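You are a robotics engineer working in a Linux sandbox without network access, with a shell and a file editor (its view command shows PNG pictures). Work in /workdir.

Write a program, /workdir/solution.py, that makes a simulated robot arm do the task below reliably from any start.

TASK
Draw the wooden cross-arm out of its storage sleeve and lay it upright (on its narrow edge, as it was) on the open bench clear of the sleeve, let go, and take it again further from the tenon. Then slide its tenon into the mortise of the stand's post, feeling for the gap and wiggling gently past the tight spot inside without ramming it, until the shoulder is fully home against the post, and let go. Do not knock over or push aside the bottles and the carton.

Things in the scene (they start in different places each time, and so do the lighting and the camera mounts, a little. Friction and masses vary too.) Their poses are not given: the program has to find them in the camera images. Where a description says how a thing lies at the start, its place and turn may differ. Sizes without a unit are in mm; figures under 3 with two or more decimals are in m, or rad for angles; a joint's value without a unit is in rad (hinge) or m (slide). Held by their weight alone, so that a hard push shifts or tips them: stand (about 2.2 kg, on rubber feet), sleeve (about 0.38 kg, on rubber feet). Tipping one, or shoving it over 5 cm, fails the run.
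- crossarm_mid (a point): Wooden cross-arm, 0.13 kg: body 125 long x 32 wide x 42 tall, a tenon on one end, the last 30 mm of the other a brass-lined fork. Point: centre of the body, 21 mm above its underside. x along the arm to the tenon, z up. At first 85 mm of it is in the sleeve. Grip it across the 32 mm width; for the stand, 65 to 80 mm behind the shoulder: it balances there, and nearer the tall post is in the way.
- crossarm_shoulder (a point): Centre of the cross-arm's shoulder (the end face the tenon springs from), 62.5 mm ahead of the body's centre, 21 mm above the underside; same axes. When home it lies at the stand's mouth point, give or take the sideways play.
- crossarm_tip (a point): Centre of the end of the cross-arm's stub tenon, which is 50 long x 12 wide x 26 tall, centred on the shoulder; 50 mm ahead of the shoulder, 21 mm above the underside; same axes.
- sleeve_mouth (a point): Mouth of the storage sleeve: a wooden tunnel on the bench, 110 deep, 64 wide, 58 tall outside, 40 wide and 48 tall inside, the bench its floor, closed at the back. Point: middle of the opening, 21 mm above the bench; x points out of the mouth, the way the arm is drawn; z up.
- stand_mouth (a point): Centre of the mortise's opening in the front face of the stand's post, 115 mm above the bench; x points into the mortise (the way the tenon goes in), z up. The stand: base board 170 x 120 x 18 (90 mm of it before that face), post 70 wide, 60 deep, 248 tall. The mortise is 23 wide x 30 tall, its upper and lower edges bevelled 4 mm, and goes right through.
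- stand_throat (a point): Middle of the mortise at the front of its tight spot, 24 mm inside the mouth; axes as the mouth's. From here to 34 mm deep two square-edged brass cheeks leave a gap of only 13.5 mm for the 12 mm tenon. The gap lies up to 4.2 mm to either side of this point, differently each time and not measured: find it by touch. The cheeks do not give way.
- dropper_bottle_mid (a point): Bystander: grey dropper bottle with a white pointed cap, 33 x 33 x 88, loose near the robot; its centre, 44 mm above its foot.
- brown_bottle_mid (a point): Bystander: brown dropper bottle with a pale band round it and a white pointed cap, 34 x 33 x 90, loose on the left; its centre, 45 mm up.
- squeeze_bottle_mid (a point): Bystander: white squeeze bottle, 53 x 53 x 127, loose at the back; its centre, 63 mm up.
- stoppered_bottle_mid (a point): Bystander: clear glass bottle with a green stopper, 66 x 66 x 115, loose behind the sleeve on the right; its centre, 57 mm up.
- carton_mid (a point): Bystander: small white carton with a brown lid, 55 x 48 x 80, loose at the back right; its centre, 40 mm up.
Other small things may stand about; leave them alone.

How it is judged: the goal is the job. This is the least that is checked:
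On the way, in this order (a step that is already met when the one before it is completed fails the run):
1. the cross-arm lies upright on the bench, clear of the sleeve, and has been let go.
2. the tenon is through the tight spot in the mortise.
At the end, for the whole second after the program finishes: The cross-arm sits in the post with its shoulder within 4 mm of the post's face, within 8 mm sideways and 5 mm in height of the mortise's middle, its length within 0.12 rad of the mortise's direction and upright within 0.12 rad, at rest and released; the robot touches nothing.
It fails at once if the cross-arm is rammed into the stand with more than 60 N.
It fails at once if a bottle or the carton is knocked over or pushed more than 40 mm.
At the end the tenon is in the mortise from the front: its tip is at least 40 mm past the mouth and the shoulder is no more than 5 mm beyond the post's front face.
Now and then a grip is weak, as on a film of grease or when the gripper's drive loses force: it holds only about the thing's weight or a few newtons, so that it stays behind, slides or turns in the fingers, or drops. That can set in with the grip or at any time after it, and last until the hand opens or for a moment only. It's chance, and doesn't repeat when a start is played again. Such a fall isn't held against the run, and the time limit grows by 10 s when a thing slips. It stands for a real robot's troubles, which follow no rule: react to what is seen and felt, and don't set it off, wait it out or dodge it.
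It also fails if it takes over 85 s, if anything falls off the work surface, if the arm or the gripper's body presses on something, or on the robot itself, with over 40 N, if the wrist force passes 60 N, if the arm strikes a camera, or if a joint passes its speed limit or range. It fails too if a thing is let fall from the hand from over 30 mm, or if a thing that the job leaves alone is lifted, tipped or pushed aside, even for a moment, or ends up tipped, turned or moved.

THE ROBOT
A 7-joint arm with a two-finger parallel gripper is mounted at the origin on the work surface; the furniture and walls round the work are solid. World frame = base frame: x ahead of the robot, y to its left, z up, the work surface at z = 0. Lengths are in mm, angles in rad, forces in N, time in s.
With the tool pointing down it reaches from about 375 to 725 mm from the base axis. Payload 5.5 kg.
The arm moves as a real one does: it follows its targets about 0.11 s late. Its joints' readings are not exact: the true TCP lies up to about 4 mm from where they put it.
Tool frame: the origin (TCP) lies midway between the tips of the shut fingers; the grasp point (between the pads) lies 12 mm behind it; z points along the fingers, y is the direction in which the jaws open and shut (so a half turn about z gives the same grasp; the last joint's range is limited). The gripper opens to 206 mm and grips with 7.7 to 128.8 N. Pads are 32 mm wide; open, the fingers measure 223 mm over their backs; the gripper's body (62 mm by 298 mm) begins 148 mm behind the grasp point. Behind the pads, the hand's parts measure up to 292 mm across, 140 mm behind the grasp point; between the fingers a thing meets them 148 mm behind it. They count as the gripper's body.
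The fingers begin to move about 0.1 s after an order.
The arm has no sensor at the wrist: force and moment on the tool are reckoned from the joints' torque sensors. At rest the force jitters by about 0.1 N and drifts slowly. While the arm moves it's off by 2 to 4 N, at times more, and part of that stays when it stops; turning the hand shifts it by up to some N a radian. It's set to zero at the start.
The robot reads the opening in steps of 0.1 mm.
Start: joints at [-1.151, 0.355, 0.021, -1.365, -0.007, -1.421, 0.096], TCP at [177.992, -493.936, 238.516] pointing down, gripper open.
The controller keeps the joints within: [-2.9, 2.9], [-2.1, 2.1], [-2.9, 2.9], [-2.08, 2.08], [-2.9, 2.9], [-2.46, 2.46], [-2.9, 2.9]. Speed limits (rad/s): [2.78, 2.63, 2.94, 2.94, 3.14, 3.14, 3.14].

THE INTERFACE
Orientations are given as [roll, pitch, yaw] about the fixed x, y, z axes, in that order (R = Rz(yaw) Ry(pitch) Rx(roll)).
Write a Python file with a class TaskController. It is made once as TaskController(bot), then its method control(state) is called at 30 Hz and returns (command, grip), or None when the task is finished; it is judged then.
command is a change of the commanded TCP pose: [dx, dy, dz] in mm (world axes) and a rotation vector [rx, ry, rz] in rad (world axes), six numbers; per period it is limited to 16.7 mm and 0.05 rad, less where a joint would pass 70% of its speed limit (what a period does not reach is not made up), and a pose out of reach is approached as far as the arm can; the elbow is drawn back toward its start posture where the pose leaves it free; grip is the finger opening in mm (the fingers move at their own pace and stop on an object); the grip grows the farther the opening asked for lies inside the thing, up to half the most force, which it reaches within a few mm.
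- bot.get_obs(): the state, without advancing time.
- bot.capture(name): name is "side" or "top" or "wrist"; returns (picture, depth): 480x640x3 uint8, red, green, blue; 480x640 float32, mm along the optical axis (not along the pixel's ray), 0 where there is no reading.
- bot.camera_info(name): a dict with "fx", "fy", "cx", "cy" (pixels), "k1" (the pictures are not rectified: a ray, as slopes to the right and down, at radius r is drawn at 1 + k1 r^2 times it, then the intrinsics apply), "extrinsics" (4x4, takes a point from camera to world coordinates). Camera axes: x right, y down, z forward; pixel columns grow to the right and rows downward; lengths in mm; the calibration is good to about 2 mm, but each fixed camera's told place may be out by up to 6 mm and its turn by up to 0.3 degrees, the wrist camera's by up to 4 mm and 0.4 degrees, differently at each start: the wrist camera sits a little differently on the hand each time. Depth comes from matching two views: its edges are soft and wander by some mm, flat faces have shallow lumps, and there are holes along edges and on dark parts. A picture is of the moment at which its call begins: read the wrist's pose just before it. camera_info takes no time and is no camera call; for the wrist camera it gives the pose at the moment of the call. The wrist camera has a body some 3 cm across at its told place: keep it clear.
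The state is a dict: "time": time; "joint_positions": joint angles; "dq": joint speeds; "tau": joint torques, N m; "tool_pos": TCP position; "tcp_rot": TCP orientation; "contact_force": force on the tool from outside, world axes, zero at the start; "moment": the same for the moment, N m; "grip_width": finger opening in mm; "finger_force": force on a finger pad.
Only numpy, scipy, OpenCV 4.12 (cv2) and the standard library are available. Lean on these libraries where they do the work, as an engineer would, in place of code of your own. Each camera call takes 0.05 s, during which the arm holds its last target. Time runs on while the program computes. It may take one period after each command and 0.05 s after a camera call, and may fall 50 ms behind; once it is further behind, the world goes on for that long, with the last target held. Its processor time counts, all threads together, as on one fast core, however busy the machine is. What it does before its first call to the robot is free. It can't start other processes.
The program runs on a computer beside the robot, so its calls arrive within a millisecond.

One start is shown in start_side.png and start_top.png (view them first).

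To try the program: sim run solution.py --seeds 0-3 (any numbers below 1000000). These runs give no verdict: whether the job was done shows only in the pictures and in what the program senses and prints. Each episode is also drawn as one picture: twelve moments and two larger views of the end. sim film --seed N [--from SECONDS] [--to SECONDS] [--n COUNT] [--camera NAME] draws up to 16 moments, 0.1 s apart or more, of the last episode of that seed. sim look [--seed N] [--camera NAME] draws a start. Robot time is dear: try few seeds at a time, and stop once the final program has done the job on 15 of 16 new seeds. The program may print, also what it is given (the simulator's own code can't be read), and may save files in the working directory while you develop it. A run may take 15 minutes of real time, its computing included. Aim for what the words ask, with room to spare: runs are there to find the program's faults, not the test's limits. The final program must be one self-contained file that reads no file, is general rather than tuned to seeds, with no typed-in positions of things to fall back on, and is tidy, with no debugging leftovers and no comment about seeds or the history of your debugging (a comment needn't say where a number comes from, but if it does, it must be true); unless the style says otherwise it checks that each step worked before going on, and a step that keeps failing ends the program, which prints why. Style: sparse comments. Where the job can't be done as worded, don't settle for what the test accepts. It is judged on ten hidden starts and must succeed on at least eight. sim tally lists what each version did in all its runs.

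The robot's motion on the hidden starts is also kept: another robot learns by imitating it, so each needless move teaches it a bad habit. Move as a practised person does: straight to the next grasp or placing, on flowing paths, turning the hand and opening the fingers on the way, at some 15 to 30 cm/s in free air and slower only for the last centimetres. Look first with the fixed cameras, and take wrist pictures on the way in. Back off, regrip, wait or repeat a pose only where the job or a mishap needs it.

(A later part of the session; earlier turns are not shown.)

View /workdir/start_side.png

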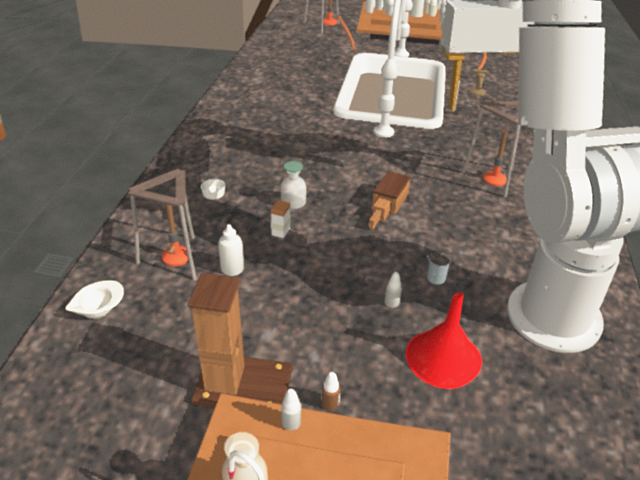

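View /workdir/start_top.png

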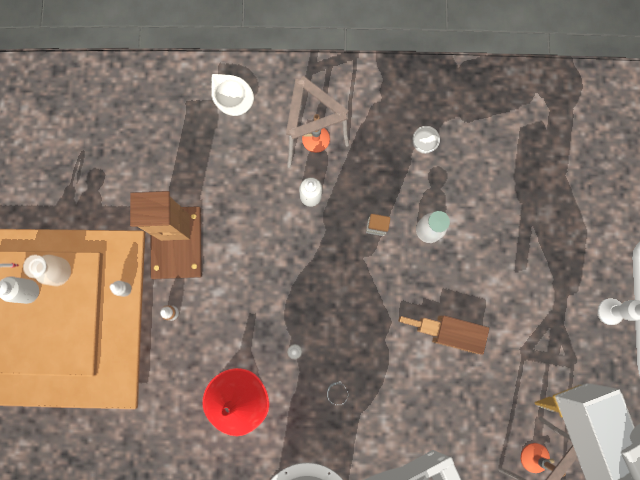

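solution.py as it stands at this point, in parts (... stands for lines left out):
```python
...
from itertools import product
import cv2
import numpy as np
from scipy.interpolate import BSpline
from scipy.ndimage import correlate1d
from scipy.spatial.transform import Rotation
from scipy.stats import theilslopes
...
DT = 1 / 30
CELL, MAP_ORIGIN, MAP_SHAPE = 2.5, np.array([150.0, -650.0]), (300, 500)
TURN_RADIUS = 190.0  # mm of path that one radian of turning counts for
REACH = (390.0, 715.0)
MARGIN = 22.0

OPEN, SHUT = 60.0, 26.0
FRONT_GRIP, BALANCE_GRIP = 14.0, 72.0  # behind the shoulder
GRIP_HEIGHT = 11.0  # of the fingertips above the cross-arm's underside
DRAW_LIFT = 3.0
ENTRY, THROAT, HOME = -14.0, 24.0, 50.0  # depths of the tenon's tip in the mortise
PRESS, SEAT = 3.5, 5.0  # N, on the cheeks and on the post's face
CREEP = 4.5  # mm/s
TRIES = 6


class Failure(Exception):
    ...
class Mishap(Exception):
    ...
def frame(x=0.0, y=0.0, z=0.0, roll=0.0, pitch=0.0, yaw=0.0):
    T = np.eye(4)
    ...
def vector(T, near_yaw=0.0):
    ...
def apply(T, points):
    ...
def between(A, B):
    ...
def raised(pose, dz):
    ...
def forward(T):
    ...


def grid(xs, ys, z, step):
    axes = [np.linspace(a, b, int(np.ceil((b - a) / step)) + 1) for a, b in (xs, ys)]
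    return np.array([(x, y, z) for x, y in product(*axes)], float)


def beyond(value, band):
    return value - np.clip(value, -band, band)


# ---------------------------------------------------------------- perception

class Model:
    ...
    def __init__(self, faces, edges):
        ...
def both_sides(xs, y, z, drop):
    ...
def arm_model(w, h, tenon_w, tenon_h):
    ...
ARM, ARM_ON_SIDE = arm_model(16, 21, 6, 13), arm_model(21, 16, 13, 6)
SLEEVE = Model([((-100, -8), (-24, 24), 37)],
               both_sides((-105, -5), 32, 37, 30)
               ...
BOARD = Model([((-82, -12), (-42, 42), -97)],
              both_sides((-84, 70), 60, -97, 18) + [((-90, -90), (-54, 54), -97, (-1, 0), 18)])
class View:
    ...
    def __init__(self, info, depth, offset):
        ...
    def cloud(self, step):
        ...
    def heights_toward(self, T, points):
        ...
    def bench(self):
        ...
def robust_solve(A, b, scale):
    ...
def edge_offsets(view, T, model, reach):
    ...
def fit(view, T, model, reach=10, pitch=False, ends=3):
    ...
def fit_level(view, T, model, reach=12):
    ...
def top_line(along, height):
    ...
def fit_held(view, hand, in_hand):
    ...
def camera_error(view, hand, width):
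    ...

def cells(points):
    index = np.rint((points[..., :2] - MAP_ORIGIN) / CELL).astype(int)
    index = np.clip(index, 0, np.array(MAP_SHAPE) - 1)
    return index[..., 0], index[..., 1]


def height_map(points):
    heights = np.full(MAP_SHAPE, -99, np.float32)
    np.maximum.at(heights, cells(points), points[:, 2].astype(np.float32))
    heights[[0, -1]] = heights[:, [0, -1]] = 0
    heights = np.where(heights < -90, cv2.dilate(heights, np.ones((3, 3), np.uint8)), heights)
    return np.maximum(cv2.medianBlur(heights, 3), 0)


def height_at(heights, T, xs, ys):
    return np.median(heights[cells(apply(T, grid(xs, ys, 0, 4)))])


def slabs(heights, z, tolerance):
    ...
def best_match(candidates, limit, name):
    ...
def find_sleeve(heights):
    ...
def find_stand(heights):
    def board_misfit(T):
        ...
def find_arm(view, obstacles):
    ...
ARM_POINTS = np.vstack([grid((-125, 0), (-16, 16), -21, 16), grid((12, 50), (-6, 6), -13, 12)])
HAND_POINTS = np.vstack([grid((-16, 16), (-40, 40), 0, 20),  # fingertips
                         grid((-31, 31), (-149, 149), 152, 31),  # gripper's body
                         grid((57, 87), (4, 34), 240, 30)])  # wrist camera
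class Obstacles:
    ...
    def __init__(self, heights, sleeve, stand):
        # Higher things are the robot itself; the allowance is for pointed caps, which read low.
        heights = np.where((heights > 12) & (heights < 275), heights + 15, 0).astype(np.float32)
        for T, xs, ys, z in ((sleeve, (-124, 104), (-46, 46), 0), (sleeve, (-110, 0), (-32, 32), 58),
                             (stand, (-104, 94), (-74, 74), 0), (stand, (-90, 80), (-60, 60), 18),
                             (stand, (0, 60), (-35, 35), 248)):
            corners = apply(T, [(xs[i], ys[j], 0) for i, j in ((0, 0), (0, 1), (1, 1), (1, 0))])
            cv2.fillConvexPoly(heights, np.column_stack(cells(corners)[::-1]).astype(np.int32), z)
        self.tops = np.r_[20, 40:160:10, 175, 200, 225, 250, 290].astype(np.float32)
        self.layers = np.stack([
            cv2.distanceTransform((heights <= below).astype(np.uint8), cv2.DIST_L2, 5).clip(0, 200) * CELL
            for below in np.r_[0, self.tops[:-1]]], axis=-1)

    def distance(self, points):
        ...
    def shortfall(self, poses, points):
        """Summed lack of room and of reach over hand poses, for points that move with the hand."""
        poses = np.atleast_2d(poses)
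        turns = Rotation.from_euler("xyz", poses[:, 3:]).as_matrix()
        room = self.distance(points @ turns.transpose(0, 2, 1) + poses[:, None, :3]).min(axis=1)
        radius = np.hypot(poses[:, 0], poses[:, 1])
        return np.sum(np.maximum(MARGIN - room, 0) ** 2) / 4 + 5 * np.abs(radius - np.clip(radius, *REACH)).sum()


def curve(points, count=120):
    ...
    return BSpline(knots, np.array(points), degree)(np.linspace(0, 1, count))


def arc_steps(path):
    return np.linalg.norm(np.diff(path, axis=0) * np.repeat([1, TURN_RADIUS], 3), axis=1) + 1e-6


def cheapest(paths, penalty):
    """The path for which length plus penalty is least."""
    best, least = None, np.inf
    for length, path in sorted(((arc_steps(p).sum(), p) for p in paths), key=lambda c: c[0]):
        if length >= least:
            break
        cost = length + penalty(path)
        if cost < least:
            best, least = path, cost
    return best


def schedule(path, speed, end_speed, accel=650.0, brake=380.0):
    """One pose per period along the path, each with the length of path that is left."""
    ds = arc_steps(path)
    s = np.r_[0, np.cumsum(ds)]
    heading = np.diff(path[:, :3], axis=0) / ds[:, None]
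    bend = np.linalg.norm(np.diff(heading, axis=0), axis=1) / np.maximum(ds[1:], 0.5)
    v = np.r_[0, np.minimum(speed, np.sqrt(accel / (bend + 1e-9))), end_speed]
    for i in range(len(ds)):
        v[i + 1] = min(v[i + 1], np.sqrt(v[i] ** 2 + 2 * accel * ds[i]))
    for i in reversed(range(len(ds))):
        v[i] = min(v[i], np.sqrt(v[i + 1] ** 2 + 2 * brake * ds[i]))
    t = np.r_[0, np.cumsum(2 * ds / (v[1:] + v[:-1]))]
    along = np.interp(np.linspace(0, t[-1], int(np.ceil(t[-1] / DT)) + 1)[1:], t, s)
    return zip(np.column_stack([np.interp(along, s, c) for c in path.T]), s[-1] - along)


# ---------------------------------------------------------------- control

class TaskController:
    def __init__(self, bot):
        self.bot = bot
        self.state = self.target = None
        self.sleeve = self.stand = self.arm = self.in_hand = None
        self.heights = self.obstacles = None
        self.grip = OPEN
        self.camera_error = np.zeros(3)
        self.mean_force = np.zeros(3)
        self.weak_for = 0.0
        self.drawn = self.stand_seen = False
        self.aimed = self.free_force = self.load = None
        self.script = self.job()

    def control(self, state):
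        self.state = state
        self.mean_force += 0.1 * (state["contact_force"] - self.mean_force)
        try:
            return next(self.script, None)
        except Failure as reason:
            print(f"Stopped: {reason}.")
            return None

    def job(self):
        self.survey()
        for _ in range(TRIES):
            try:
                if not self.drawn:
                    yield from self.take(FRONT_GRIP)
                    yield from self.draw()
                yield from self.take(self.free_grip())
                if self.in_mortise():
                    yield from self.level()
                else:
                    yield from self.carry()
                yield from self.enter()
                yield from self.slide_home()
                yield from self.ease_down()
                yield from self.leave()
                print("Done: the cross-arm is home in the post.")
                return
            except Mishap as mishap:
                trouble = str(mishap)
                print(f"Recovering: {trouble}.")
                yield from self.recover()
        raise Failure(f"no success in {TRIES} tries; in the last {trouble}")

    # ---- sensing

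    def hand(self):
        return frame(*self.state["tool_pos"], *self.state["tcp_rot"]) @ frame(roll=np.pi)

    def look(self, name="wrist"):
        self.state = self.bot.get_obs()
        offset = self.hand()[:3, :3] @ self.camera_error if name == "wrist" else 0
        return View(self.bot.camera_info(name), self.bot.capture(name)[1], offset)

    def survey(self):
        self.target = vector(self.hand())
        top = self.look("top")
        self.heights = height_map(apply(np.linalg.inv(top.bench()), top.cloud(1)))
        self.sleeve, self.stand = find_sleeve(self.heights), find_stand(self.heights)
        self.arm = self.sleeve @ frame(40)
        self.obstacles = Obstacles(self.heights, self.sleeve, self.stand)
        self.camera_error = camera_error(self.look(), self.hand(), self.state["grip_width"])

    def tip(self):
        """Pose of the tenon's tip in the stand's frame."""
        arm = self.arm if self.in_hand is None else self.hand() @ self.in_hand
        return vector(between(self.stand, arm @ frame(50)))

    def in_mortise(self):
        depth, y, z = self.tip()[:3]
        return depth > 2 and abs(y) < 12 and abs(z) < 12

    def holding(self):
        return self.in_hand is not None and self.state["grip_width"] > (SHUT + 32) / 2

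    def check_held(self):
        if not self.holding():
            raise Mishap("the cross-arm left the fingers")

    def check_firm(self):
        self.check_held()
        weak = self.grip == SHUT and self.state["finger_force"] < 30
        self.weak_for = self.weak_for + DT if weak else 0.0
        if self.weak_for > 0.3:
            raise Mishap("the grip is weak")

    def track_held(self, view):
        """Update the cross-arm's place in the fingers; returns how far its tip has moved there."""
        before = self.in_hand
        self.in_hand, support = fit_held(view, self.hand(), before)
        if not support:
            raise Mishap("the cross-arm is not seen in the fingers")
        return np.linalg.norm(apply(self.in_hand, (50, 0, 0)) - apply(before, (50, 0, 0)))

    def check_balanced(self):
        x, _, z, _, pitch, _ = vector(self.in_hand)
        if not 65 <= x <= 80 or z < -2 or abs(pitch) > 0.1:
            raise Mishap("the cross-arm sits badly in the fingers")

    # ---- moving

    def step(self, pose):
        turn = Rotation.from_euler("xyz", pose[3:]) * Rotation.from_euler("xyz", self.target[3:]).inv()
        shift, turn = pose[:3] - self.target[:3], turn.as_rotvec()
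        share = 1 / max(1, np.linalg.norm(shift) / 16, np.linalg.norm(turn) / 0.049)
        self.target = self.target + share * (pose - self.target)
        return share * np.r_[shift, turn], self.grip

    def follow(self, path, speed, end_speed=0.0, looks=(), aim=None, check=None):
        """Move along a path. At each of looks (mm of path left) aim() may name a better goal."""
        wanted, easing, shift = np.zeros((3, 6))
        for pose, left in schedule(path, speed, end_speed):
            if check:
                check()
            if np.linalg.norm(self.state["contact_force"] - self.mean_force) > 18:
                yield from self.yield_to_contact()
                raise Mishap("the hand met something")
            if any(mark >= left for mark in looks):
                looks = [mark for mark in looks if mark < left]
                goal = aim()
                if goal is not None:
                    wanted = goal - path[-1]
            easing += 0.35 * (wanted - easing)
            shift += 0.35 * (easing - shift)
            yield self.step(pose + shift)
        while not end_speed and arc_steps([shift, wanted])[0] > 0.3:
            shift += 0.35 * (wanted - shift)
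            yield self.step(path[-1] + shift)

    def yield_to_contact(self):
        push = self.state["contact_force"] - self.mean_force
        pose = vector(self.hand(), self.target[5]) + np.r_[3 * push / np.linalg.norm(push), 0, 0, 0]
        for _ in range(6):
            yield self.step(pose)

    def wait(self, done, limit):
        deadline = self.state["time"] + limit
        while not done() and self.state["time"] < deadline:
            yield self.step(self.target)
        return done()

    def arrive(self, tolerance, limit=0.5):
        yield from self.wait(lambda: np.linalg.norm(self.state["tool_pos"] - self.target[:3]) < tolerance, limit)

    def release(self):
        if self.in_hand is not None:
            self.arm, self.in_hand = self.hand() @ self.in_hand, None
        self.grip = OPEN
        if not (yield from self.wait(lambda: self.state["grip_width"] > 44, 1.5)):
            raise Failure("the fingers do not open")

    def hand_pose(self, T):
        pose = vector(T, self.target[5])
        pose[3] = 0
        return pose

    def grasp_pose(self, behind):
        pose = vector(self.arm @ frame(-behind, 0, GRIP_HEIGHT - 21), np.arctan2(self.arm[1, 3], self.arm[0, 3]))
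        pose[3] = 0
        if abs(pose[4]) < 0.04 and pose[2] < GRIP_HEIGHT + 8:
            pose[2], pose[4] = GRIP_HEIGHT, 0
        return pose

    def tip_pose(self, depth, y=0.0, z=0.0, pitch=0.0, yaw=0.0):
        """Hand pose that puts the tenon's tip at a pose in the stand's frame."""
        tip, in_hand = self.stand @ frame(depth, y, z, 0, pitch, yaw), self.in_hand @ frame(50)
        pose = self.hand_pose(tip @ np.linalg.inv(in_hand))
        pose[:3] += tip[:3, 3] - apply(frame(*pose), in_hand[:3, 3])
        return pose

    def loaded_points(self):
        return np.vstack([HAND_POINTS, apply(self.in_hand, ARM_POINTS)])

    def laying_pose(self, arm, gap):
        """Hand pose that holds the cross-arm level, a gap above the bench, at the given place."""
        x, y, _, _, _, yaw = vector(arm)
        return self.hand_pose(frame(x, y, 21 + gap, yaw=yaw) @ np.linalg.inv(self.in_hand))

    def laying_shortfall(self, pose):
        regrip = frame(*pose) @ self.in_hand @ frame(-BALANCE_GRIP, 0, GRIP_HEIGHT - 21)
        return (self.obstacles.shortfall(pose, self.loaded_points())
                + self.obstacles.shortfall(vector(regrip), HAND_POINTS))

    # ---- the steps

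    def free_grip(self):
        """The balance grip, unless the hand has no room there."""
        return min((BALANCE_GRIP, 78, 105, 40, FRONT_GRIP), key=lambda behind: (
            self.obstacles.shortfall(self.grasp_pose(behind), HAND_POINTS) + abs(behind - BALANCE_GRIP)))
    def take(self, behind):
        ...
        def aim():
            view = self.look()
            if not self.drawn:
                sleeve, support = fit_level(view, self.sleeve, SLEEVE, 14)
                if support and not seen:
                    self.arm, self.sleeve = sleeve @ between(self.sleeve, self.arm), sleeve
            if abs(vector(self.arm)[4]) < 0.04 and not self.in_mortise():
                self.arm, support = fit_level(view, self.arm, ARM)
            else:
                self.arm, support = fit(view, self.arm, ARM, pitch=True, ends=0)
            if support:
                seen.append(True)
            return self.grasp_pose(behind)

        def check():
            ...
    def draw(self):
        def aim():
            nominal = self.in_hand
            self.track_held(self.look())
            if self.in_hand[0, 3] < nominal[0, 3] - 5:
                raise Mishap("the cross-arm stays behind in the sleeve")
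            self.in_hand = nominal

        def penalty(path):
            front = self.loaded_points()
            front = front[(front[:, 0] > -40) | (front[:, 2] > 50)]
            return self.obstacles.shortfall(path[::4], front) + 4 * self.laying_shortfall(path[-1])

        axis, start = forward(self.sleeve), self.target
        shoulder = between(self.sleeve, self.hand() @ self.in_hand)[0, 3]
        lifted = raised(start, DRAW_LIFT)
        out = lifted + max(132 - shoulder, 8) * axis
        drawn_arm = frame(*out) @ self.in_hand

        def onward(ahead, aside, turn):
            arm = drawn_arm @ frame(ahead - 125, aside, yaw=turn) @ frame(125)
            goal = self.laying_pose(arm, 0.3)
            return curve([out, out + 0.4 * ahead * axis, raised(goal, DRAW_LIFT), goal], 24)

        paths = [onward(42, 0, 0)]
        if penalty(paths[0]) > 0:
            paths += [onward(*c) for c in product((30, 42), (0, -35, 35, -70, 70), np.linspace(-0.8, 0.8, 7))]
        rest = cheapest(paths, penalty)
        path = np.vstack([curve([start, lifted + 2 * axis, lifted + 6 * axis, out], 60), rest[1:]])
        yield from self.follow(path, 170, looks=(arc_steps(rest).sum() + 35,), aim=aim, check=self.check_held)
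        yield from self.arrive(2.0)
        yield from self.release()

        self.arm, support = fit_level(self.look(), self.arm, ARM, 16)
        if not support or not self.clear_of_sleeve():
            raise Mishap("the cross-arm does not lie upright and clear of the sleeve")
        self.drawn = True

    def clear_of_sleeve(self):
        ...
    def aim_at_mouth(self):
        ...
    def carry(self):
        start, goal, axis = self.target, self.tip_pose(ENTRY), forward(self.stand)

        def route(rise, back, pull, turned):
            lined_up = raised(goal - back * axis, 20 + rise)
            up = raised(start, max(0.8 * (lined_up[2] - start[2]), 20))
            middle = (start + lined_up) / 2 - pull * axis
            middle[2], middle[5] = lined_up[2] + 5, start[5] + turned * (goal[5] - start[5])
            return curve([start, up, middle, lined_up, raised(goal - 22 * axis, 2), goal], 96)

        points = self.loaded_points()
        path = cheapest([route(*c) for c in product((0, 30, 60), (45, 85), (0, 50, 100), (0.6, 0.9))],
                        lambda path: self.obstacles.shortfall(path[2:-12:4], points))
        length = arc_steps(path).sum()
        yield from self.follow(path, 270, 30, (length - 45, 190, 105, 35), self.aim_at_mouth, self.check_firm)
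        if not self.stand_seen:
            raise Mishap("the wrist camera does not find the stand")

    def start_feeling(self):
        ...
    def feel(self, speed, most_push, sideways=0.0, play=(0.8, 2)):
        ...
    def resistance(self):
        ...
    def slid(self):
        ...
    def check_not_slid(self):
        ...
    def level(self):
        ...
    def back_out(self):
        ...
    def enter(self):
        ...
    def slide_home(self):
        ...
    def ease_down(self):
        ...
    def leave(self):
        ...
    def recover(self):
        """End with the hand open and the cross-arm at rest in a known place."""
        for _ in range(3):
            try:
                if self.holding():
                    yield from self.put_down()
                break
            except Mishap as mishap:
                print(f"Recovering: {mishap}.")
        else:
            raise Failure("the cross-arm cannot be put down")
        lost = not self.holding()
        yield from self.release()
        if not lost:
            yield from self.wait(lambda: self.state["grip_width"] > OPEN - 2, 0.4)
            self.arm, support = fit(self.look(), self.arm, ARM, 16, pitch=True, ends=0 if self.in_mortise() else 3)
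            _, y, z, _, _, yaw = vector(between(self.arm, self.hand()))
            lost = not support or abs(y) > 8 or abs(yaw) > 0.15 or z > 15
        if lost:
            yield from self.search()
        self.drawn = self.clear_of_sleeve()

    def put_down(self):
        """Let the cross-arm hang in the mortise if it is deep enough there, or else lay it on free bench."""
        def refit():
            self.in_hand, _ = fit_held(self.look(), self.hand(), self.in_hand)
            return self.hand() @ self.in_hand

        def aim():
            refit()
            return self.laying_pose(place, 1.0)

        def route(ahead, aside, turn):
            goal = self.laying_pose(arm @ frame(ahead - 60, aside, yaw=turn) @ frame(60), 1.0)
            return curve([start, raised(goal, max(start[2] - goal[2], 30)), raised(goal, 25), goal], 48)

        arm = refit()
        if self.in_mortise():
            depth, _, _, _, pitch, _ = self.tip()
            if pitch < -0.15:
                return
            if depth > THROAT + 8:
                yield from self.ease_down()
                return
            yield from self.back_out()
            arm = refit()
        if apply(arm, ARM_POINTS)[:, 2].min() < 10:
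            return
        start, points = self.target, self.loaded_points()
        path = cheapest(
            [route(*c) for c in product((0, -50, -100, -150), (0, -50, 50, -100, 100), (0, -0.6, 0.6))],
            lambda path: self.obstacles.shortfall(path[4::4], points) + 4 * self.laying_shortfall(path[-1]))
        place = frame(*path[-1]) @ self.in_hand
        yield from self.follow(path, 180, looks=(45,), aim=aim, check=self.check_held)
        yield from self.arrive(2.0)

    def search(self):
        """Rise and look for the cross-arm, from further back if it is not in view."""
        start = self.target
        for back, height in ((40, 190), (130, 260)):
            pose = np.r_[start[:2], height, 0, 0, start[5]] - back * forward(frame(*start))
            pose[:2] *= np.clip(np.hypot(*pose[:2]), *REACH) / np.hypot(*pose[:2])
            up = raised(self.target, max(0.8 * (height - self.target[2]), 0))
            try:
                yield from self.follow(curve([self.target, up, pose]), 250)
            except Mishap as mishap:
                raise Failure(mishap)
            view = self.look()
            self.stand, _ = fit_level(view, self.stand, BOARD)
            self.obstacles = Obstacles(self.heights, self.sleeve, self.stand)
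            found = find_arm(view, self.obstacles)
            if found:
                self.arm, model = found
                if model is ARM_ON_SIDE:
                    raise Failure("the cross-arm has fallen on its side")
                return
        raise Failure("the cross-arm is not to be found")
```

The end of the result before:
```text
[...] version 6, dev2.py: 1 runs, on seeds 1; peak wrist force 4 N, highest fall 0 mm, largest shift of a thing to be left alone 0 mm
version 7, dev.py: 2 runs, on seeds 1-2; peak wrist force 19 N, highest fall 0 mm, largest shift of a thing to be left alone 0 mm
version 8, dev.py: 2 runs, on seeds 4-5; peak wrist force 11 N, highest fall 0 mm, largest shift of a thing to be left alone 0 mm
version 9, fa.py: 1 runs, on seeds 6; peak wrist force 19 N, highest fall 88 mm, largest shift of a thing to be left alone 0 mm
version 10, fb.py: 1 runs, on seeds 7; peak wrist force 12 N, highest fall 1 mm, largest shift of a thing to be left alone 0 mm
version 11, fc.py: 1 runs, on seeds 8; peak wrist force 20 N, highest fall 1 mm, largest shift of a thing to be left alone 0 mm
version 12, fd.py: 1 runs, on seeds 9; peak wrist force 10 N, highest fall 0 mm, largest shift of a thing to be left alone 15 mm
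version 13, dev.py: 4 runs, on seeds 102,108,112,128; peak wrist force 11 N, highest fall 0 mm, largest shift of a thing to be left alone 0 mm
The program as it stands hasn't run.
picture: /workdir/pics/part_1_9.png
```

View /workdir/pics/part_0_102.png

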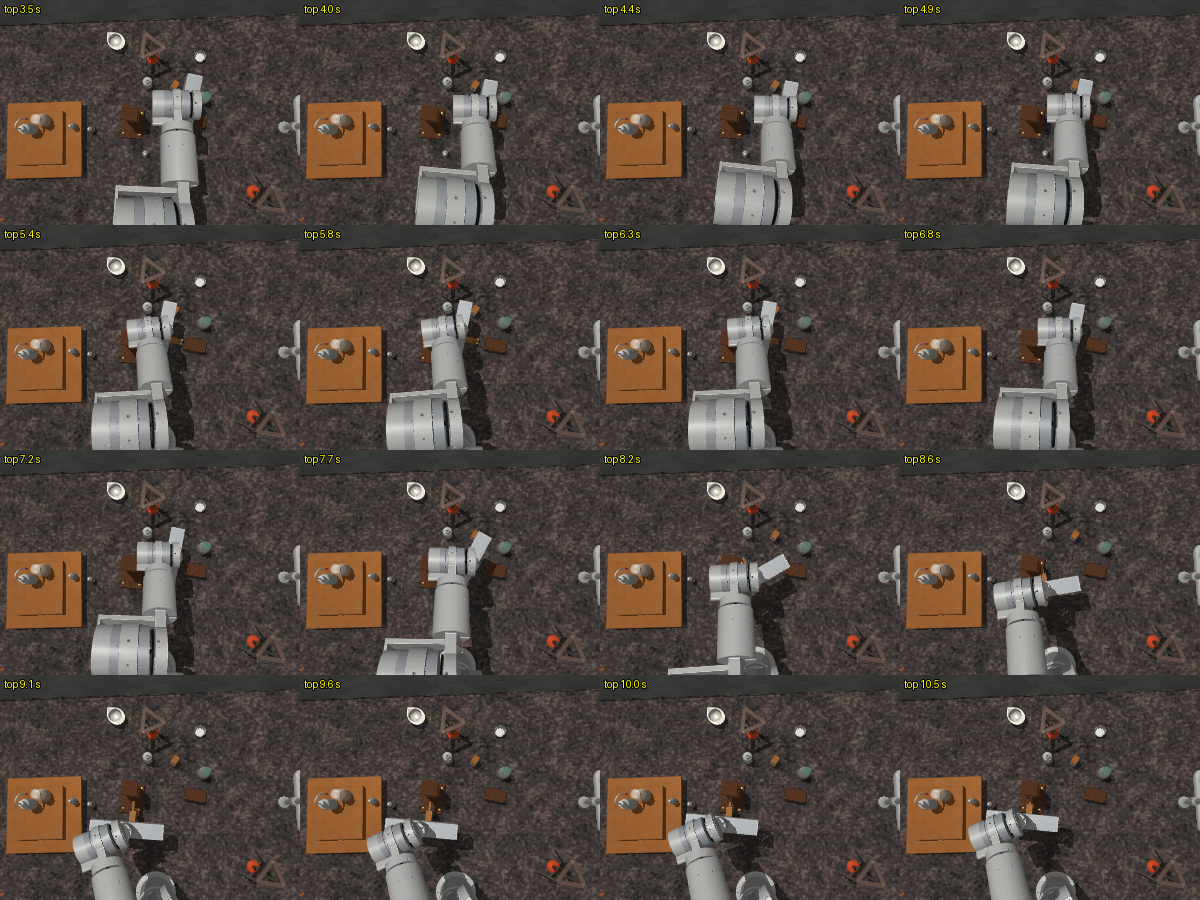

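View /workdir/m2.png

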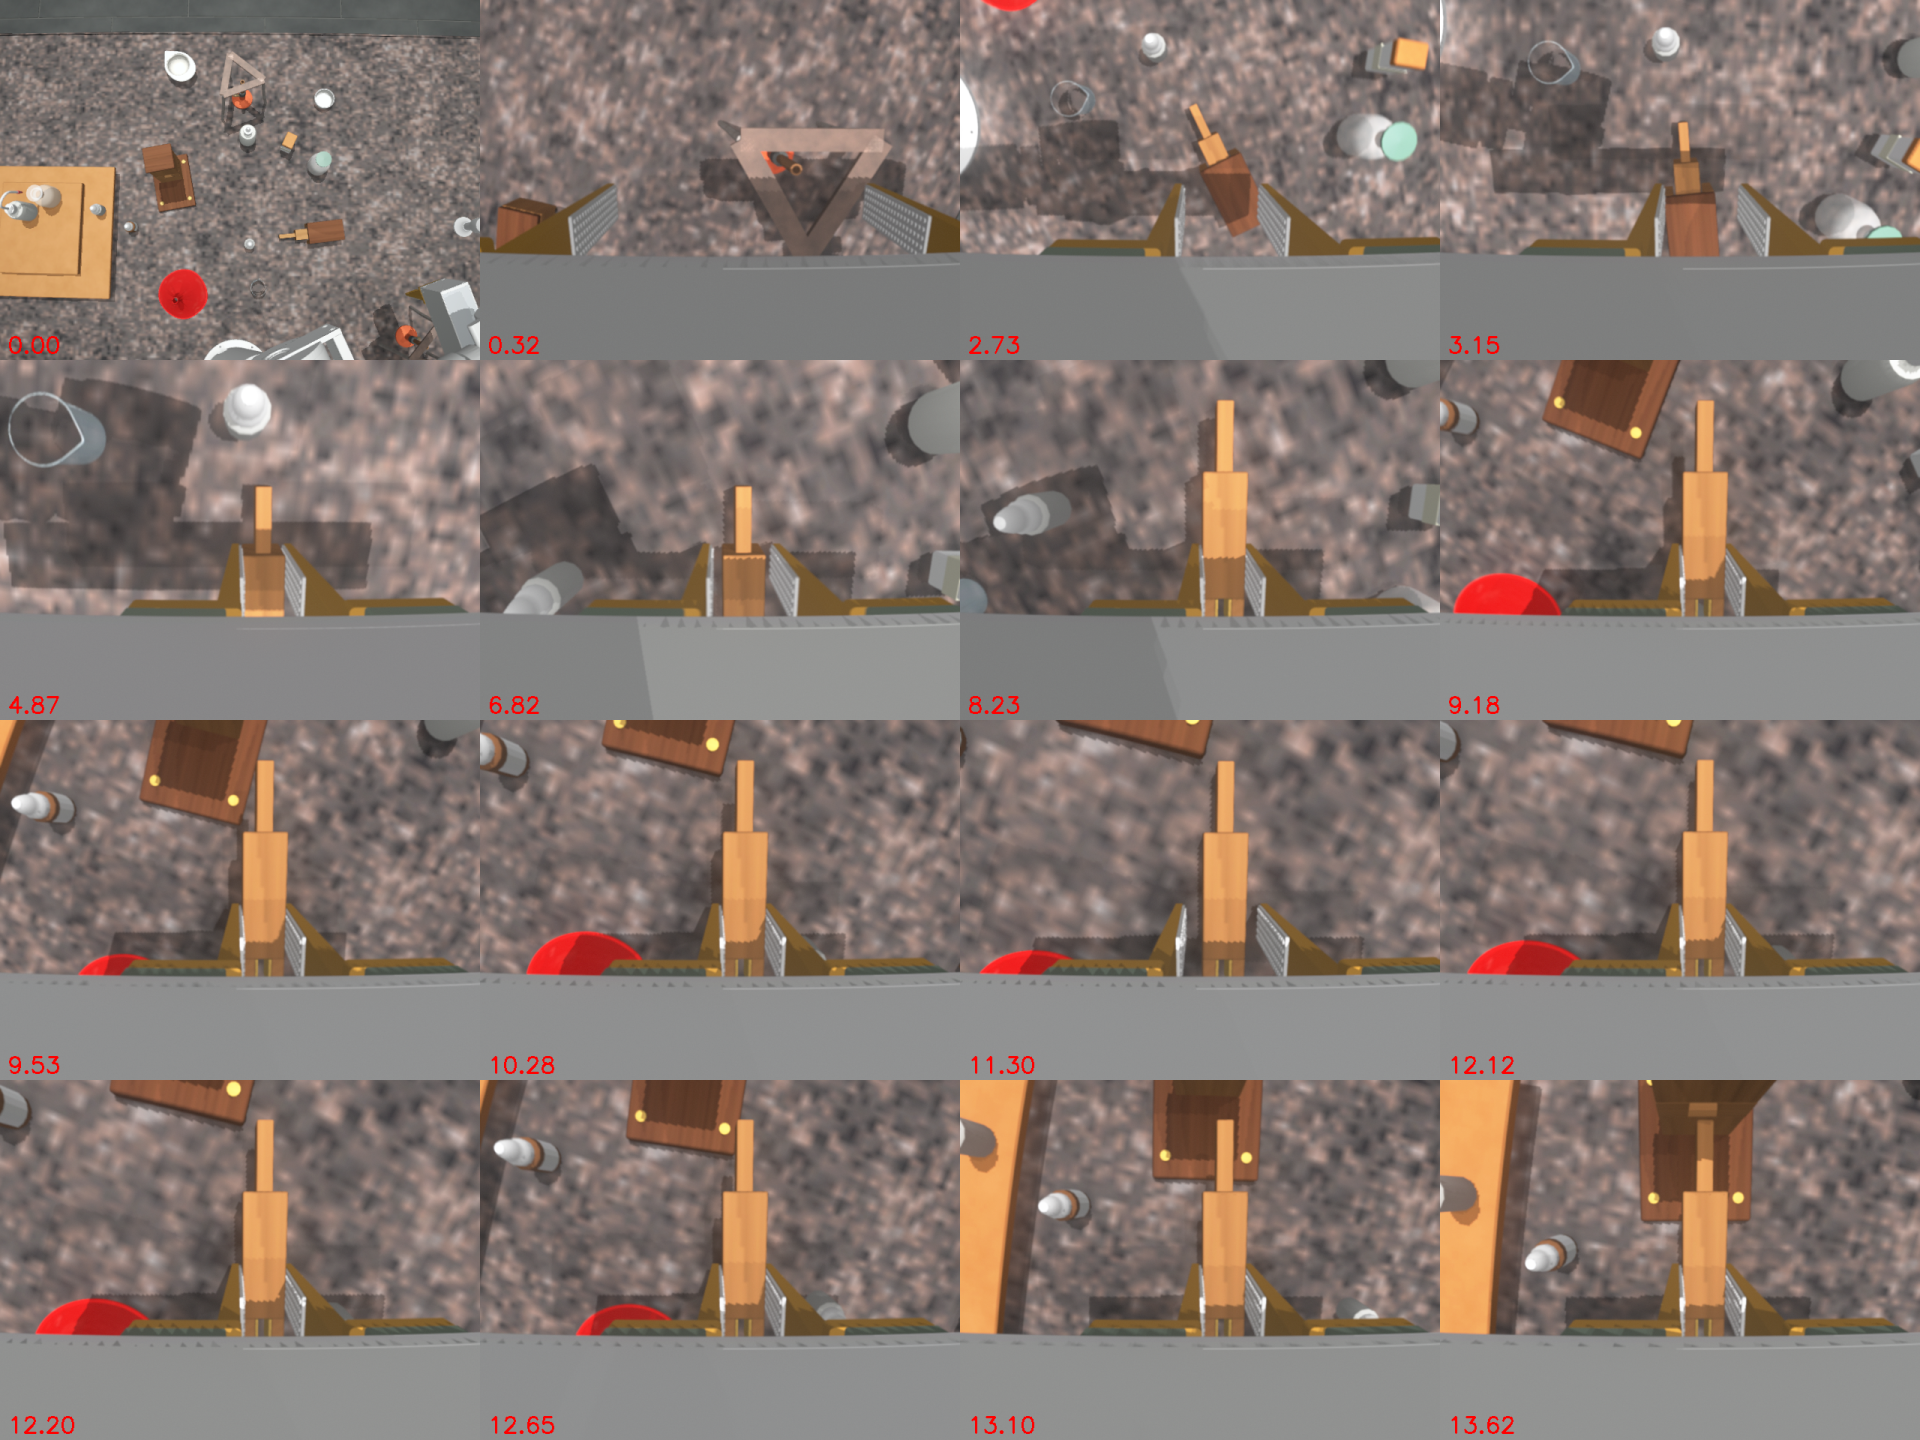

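```bash
cd /workdir; python3 - <<'E'
s=open('solution.py').read()
def rep(a,b,n=1):
    global s
    assert s.count(a)>=1,a
    s=s.replace(a,b)
def cut(a,b,new):
    global s
    i=s.index(a); j=s.index(b,i); s=s[:i]+new+s[j:]

rep('''def beyond(value, band):''','''def ramp(value, low, high):
    t = np.clip((value - low) / (high - low), 0, 1)
    return t * t * (3 - 2 * t)


def beyond(value, band):''')
rep('''def height_map(points):
    heights = np.full(MAP_SHAPE, -99, np.float32)
    np.maximum.at(heights, cells(points), points[:, 2].astype(np.float32))
    heights[[0, -1]] = heights[:, [0, -1]] = 0
    heights = np.where(heights < -90, cv2.dilate(heights, np.ones((3, 3), np.uint8)), heights)
    return np.maximum(cv2.medianBlur(heights, 3), 0)
''','''def height_map(points):
    """Height of each cell of the bench, negative where it is not seen."""
    heights = np.full(MAP_SHAPE, -1, np.float32)
    np.maximum.at(heights, cells(points), np.maximum(points[:, 2], 0).astype(np.float32))
    heights[[0, -1]] = heights[:, [0, -1]] = -1
    heights = np.where(heights < 0, cv2.dilate(heights, np.ones((3, 3), np.uint8)), heights)
    return cv2.medianBlur(heights, 3)
''')
rep('''((sleeve, (-124, 104), (-46, 46), 0), (sleeve, (-110, 0), (-32, 32), 58),
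''','''((sleeve, (-124, 14), (-46, 46), 0), (sleeve, (0, 54), (-30, 30), 0),
                             (sleeve, (40, 102), (-20, 20), 0), (sleeve, (-110, 0), (-32, 32), 58),
''')
rep("** 2) / 4 + 5 * np.abs","** 2) + 5 * np.abs")
cut("def cheapest(paths","def schedule(",'''def cheapest(options, penalty):
    """Of (path, extra cost) pairs, the path for which length, extra cost and penalty are least."""
    best, least = None, np.inf
    for cost, path in sorted(((arc_steps(p).sum() + extra, p) for p, extra in options), key=lambda c: c[0]):
        if cost >= least:
            break
        cost += penalty(path)
        if cost < least:
            best, least = path, cost
    return best


def carried(in_hand, points=ARM_POINTS):
    return np.vstack([HAND_POINTS, apply(in_hand, points)])


def laying_pose(arm, in_hand, near_yaw):
    """Hand pose that holds the cross-arm level, just above the bench, under the given frame."""
    x, y, _, _, _, yaw = vector(arm)
    return vector(frame(x, y, 22, yaw=yaw) @ np.linalg.inv(in_hand), near_yaw)


def laying_shortfall(obstacles, pose, in_hand):
    regrip = frame(*pose) @ in_hand @ frame(-BALANCE_GRIP, 0, GRIP_HEIGHT - 21)
    return 4 * (obstacles.shortfall(pose, carried(in_hand)) + obstacles.shortfall(vector(regrip), HAND_POINTS))


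def plan_draw(obstacles, sleeve, start, in_hand):
    """Straight out of the sleeve or, if something is in the way, turning as early as its play allows."""
    x, y, _, _, _, yaw = vector(sleeve, start[5])
    first = between(sleeve, frame(*start) @ in_hand)[0, 3] - 125
    rear = np.linspace(first, max(LAID_GAP, first + 20), 70)
    inside = (np.hypot(rear, 12) - rear) / 2
    lift = DRAW_LIFT * ramp(rear - first, 0, 10) - (DRAW_LIFT - 0.3) * ramp(rear - rear[-1], -12, 0)
    easing_in = ramp(rear - first, 0, min(30, rear[-1] - first))

    def route(turn, play, aside):
        angle = turn * np.tanh(play / inside / max(abs(turn), 0.01)) * easing_in
        across = aside * ramp(rear, 8, rear[-1]) - inside * np.tan(angle) / 2
        place = x + 1j * y + np.exp(1j * yaw) * (rear + 1j * across + (125 - in_hand[0, 3]) * np.exp(1j * angle))
        path = np.column_stack([place.real, place.imag, start[2] + lift, 0 * rear, 0 * rear, yaw + angle])
        return path + np.outer(1 - easing_in, start - path[0]), 12 * play

    front = carried(in_hand, ARM_POINTS[ARM_POINTS[:, 0] > -20])
    options = [route(*c) for c in product(np.linspace(-0.8, 0.8, 9), (2.5, 5, 8), (0, -25, 25, -60, 60))]
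    return cheapest(options, lambda path: (
        obstacles.shortfall(path[9::3], front) + laying_shortfall(obstacles, path[-1], in_hand)))


def plan_carry(obstacles, stand, start, goal, in_hand):
    """Up from the bench and round the post, so that the tip arrives in line with the mortise."""
    tip_in_hand = apply(in_hand, (50, 0, 0))
    first, last = (np.r_[apply(frame(*pose), tip_in_hand), pose[3:]] for pose in (start, goal))
    axis = forward(stand)

    def route(rise, back, round_about, turned):
        lined_up = raised(last - back * axis, 20 + rise)
        up = raised(first, max(0.8 * (lined_up[2] - first[2]), 20))
        middle = (first + lined_up) / 2
        if round_about:
            middle[:2] = (first - max((first - lined_up) @ axis, 0) * axis)[:2]
        middle[2], middle[5] = lined_up[2] + 5, first[5] + turned * (last[5] - first[5])
        path = curve([first, up, middle, lined_up, raised(last - 20 * axis, 2), last], 96)
        path[:, :3] -= Rotation.from_euler("xyz", path[:, 3:]).apply(tip_in_hand)
        return path, 0

    options = [route(*c) for c in product((0, 25, 50), (40, 70), (False, True), (0.3, 0.6, 0.9))]
    points = carried(in_hand)
    return cheapest(options, lambda path: obstacles.shortfall(path[2:-10:2], points))


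def plan_put_down(obstacles, start, in_hand):
    arm, points = frame(*start) @ in_hand, carried(in_hand)

    def route(ahead, aside, turn):
        goal = laying_pose(arm @ frame(ahead - 60, aside, yaw=turn) @ frame(60), in_hand, start[5])
        return curve([start, raised(goal, max(start[2] - goal[2], 30)), raised(goal, 25), goal], 48), 0

    options = [route(*c) for c in product((0, -50, -100, -150, 50), (0, -50, 50, -100, 100), (0, -0.6, 0.6))]
    return cheapest(options, lambda path: (
        obstacles.shortfall(path[3::3], points) + laying_shortfall(obstacles, path[-1], in_hand)))


''')
rep("DRAW_LIFT = 3.0\n","DRAW_LIFT, LAID_GAP = 3.0, 42.0  # above the bench; between fork and sleeve\n")
cut("    def loaded_points(self):","    # ---- the steps","")
cut("        def penalty(path):\n            front","        yield from self.arrive(2.0)\n        yield from self.release()",'''        self.map_obstacles()
        path = plan_draw(self.obstacles, self.sleeve, self.target, self.in_hand)
        halfway = arc_steps(path).sum() - 45
        yield from self.follow(path, 170, looks=(halfway,), aim=aim, check=self.check_held)
''')
cut("        start, goal, axis = self.target, self.tip_pose(ENTRY)","        length = arc_steps",'''        path = plan_carry(self.obstacles, self.stand, self.target, self.tip_pose(ENTRY), self.in_hand)
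''')
rep("            return self.laying_pose(place, 1.0)\n","            return laying_pose(place, self.in_hand, self.target[5])\n")
cut("        def route(ahead, aside, turn):\n            goal = self.laying_pose","        arm = refit()\n        if self.in_mortise","")
cut("        start, points = self.target, self.loaded_points()","        place = frame(*path[-1])","        path = plan_put_down(self.obstacles, self.target, self.in_hand)\n")
rep('''        self.obstacles = Obstacles(self.heights, self.sleeve, self.stand)
        self.camera_error = camera_error(self.look(), self.hand(), self.state["grip_width"])
''','''        self.camera_error = camera_error(self.look(), self.hand(), self.state["grip_width"])

    def map_obstacles(self):
        """The top camera's map, bettered by the wrist pictures taken on the way to the sleeve."""
        while self.near_views:
            view, fingertips = self.near_views.pop(0)
            p = view.cloud(2)
            near = height_map(p[p[:, 2] < fingertips - 10] - [0, 0, apply(view.bench(), self.sleeve[:3, 3] * [1, 1, 0])[2]])
            self.heights = np.where(near < 0, self.heights, near)
        self.obstacles = Obstacles(self.heights, self.sleeve, self.stand)
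''')
rep('''            near = height_map(p[p[:, 2] < fingertips - 10] - [0, 0, apply(view.bench(), self.sleeve[:3, 3] * [1, 1, 0])[2]])
''','''            p = apply(np.linalg.inv(view.bench()), p[p[:, 2] < fingertips - 10])
            near = height_map(p)
''')
rep("            self.obstacles = Obstacles(self.heights, self.sleeve, self.stand)\n            found","            self.map_obstacles()\n            found")
rep('''            if not self.drawn:
                sleeve, support = fit_level(view, self.sleeve, SLEEVE, 14)
                if support and not seen:
''','''            if self.obstacles is None:
                self.near_views.append((view, self.state["tool_pos"][2]))
            if not self.drawn and not seen:
                sleeve, support = fit_level(view, self.sleeve, SLEEVE, 14)
                if support:
''')
rep("        self.heights = self.obstacles = None\n","        self.heights = self.obstacles = None\n        self.near_views = []\n")
rep("self.drawn = self.clear_of_sleeve()","self.drawn = self.drawn or self.clear_of_sleeve()")
open('solution.py','w').write(s)
E
cat > synth.py <<'E'
from solution import *
import time,sys
rng=np.random.default_rng(int(sys.argv[1])); res=[]
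X,Y=np.meshgrid(np.arange(300)*CELL+150,np.arange(500)*CELL-650,indexing='ij')
def room(o,path,pts):
    R=Rotation.from_euler('xyz',path[:,3:]).as_matrix(); return o.distance(pts@R.transpose(0,2,1)+path[:,None,:3]).min()
def rect(T,xs,ys,p):
    q=apply(np.linalg.inv(T),[p[0],p[1],0]); return np.hypot(q[0]-np.clip(q[0],*xs),q[1]-np.clip(q[1],*ys))
ims=[]
while len(res)<300:
    stand=frame(rng.uniform(550,690),rng.uniform(80,310),115,yaw=rng.uniform(-.4,.4))
    sleeve=frame(rng.uniform(400,620),rng.uniform(-340,-100),21,yaw=np.pi/2+rng.uniform(-.62,.42))
    B=[(rng.uniform(340,420),rng.uniform(-20,110),17,88),(rng.uniform(400,470),rng.uniform(280,350),17,90),(rng.uniform(700,790),rng.uniform(-90,40),27,127),(rng.uniform(630,690),rng.uniform(-320,-250),33,115),(rng.uniform(660,730),rng.uniform(-190,-100),33,80)]
    if min(min(rect(sleeve,(-110,0),(-32,32),b),rect(sleeve,(0,90),(-16,16),b),rect(stand,(-90,80),(-60,60),b))-b[2] for b in B)<35: continue
    if min(rect(stand,(-190,0),(-40,40),b)-b[2] for b in B)<5: continue
    if rect(stand,(-90,80),(-60,60),apply(sleeve,(90,0,0)))<100 or np.hypot(*stand[:2,3])>735: continue
    H=np.zeros(MAP_SHAPE,np.float32)
    for x,y,r,h in B: H[np.hypot(X-x,Y-y)<r]=h-10
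    o=Obstacles(H,sleeve,stand); ih=frame(14,0,10); start=vector(sleeve@frame(26,0,-10)); t=time.time()
    d=plan_draw(o,sleeve,start,ih); t1=time.time()-t
    r1=room(o,d[9:],carried(ih,ARM_POINTS[ARM_POINTS[:,0]>-20])); r2=room(o,d[-1:],carried(ih))
    ih2=frame(72,0,10); s2=vector(frame(*d[-1])@frame(-58),d[-1,5]); g=vector(stand@frame(ENTRY-122,0,-10),s2[5]); t=time.time()
    c=plan_carry(o,stand,s2,g,ih2); t2=time.time()-t
    r3=room(o,c[:-10],carried(ih2)); rad=np.hypot(*np.vstack([d,c])[:,:2].T)
    k=rng.integers(20,95); t=time.time(); pd=plan_put_down(o,c[k],ih2); t3=time.time()-t
    res.append((r1,r2,r3,room(o,pd[3:],carried(ih2)),rad.min(),rad.max(),t1,t2,t3,arc_steps(d).sum(),arc_steps(c).sum(),len(list(schedule(d,170,0)))*DT,len(list(schedule(c,270,30)))*DT))
    if (min(r1,r2,r3)<14 and len(ims)<8) or len(res)<5:
        im=cv2.resize(np.where(o.layers[...,0]==0,90,255).astype(np.uint8),None,fx=2,fy=2)[::-1,::-1]; im=cv2.cvtColor(im.copy(),cv2.COLOR_GRAY2BGR)
        px=lambda p:np.c_[999-(p[:,1]+650)/1.25,599-(p[:,0]-150)/1.25].astype(np.int32)
        for P,I,col in ((d[::8],ih,(0,0,255)),(c[::6],ih2,(255,0,0))):
            for p in P: cv2.polylines(im,[px(apply(frame(*p)@I,[(-125,16,0),(0,16,0),(0,6,0),(50,6,0),(50,-6,0),(0,-6,0),(0,-16,0),(-125,-16,0)]))],True,col)
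        cv2.polylines(im,[px(c)],False,(0,160,0),2)
        cv2.putText(im,'%d %d %d'%(r1,r2,r3),(210,500),0,1,(0,0,0)); ims.append(cv2.resize(im[60:520,190:840],None,fx=.75,fy=.75,interpolation=cv2.INTER_AREA))
np.set_printoptions(precision=2,suppress=True,linewidth=200)
print(np.percentile(res,[0,1,5,50,90,100],axis=0))
ims+=[ims[0]*0]*(-len(ims)%4); cv2.imwrite('m.png',np.vstack([np.hstack(ims[k:k+4]) for k in range(0,len(ims),4)]))
E
python3 synth.py 0
```

View /workdir/m.png

```text
[[  5.    17.99   3.95   9.71 364.82 447.52   0.01   0.01   0.03 127.86 296.99   1.17   1.63]
 [ 18.48  21.48   4.67  18.98 382.77 463.57   0.01   0.01   0.03 127.86 325.03   1.17   1.73]
 [ 21.48  23.3   17.19  20.98 394.48 496.33   0.01   0.01   0.03 127.86 383.91   1.17   1.97]
 [ 25.    39.98  28.48  30.48 453.11 565.01   0.01   0.02   0.04 127.86 533.3    1.17   2.5 ]
 [ 26.48  41.52  30.    53.78 501.15 620.16   0.02   0.03   0.05 139.16 632.47   1.3    2.87]
 [ 27.5   42.5   31.48  88.01 552.6  658.57   0.14   0.05   0.1  240.5  801.82   1.97   3.5 ]]
```

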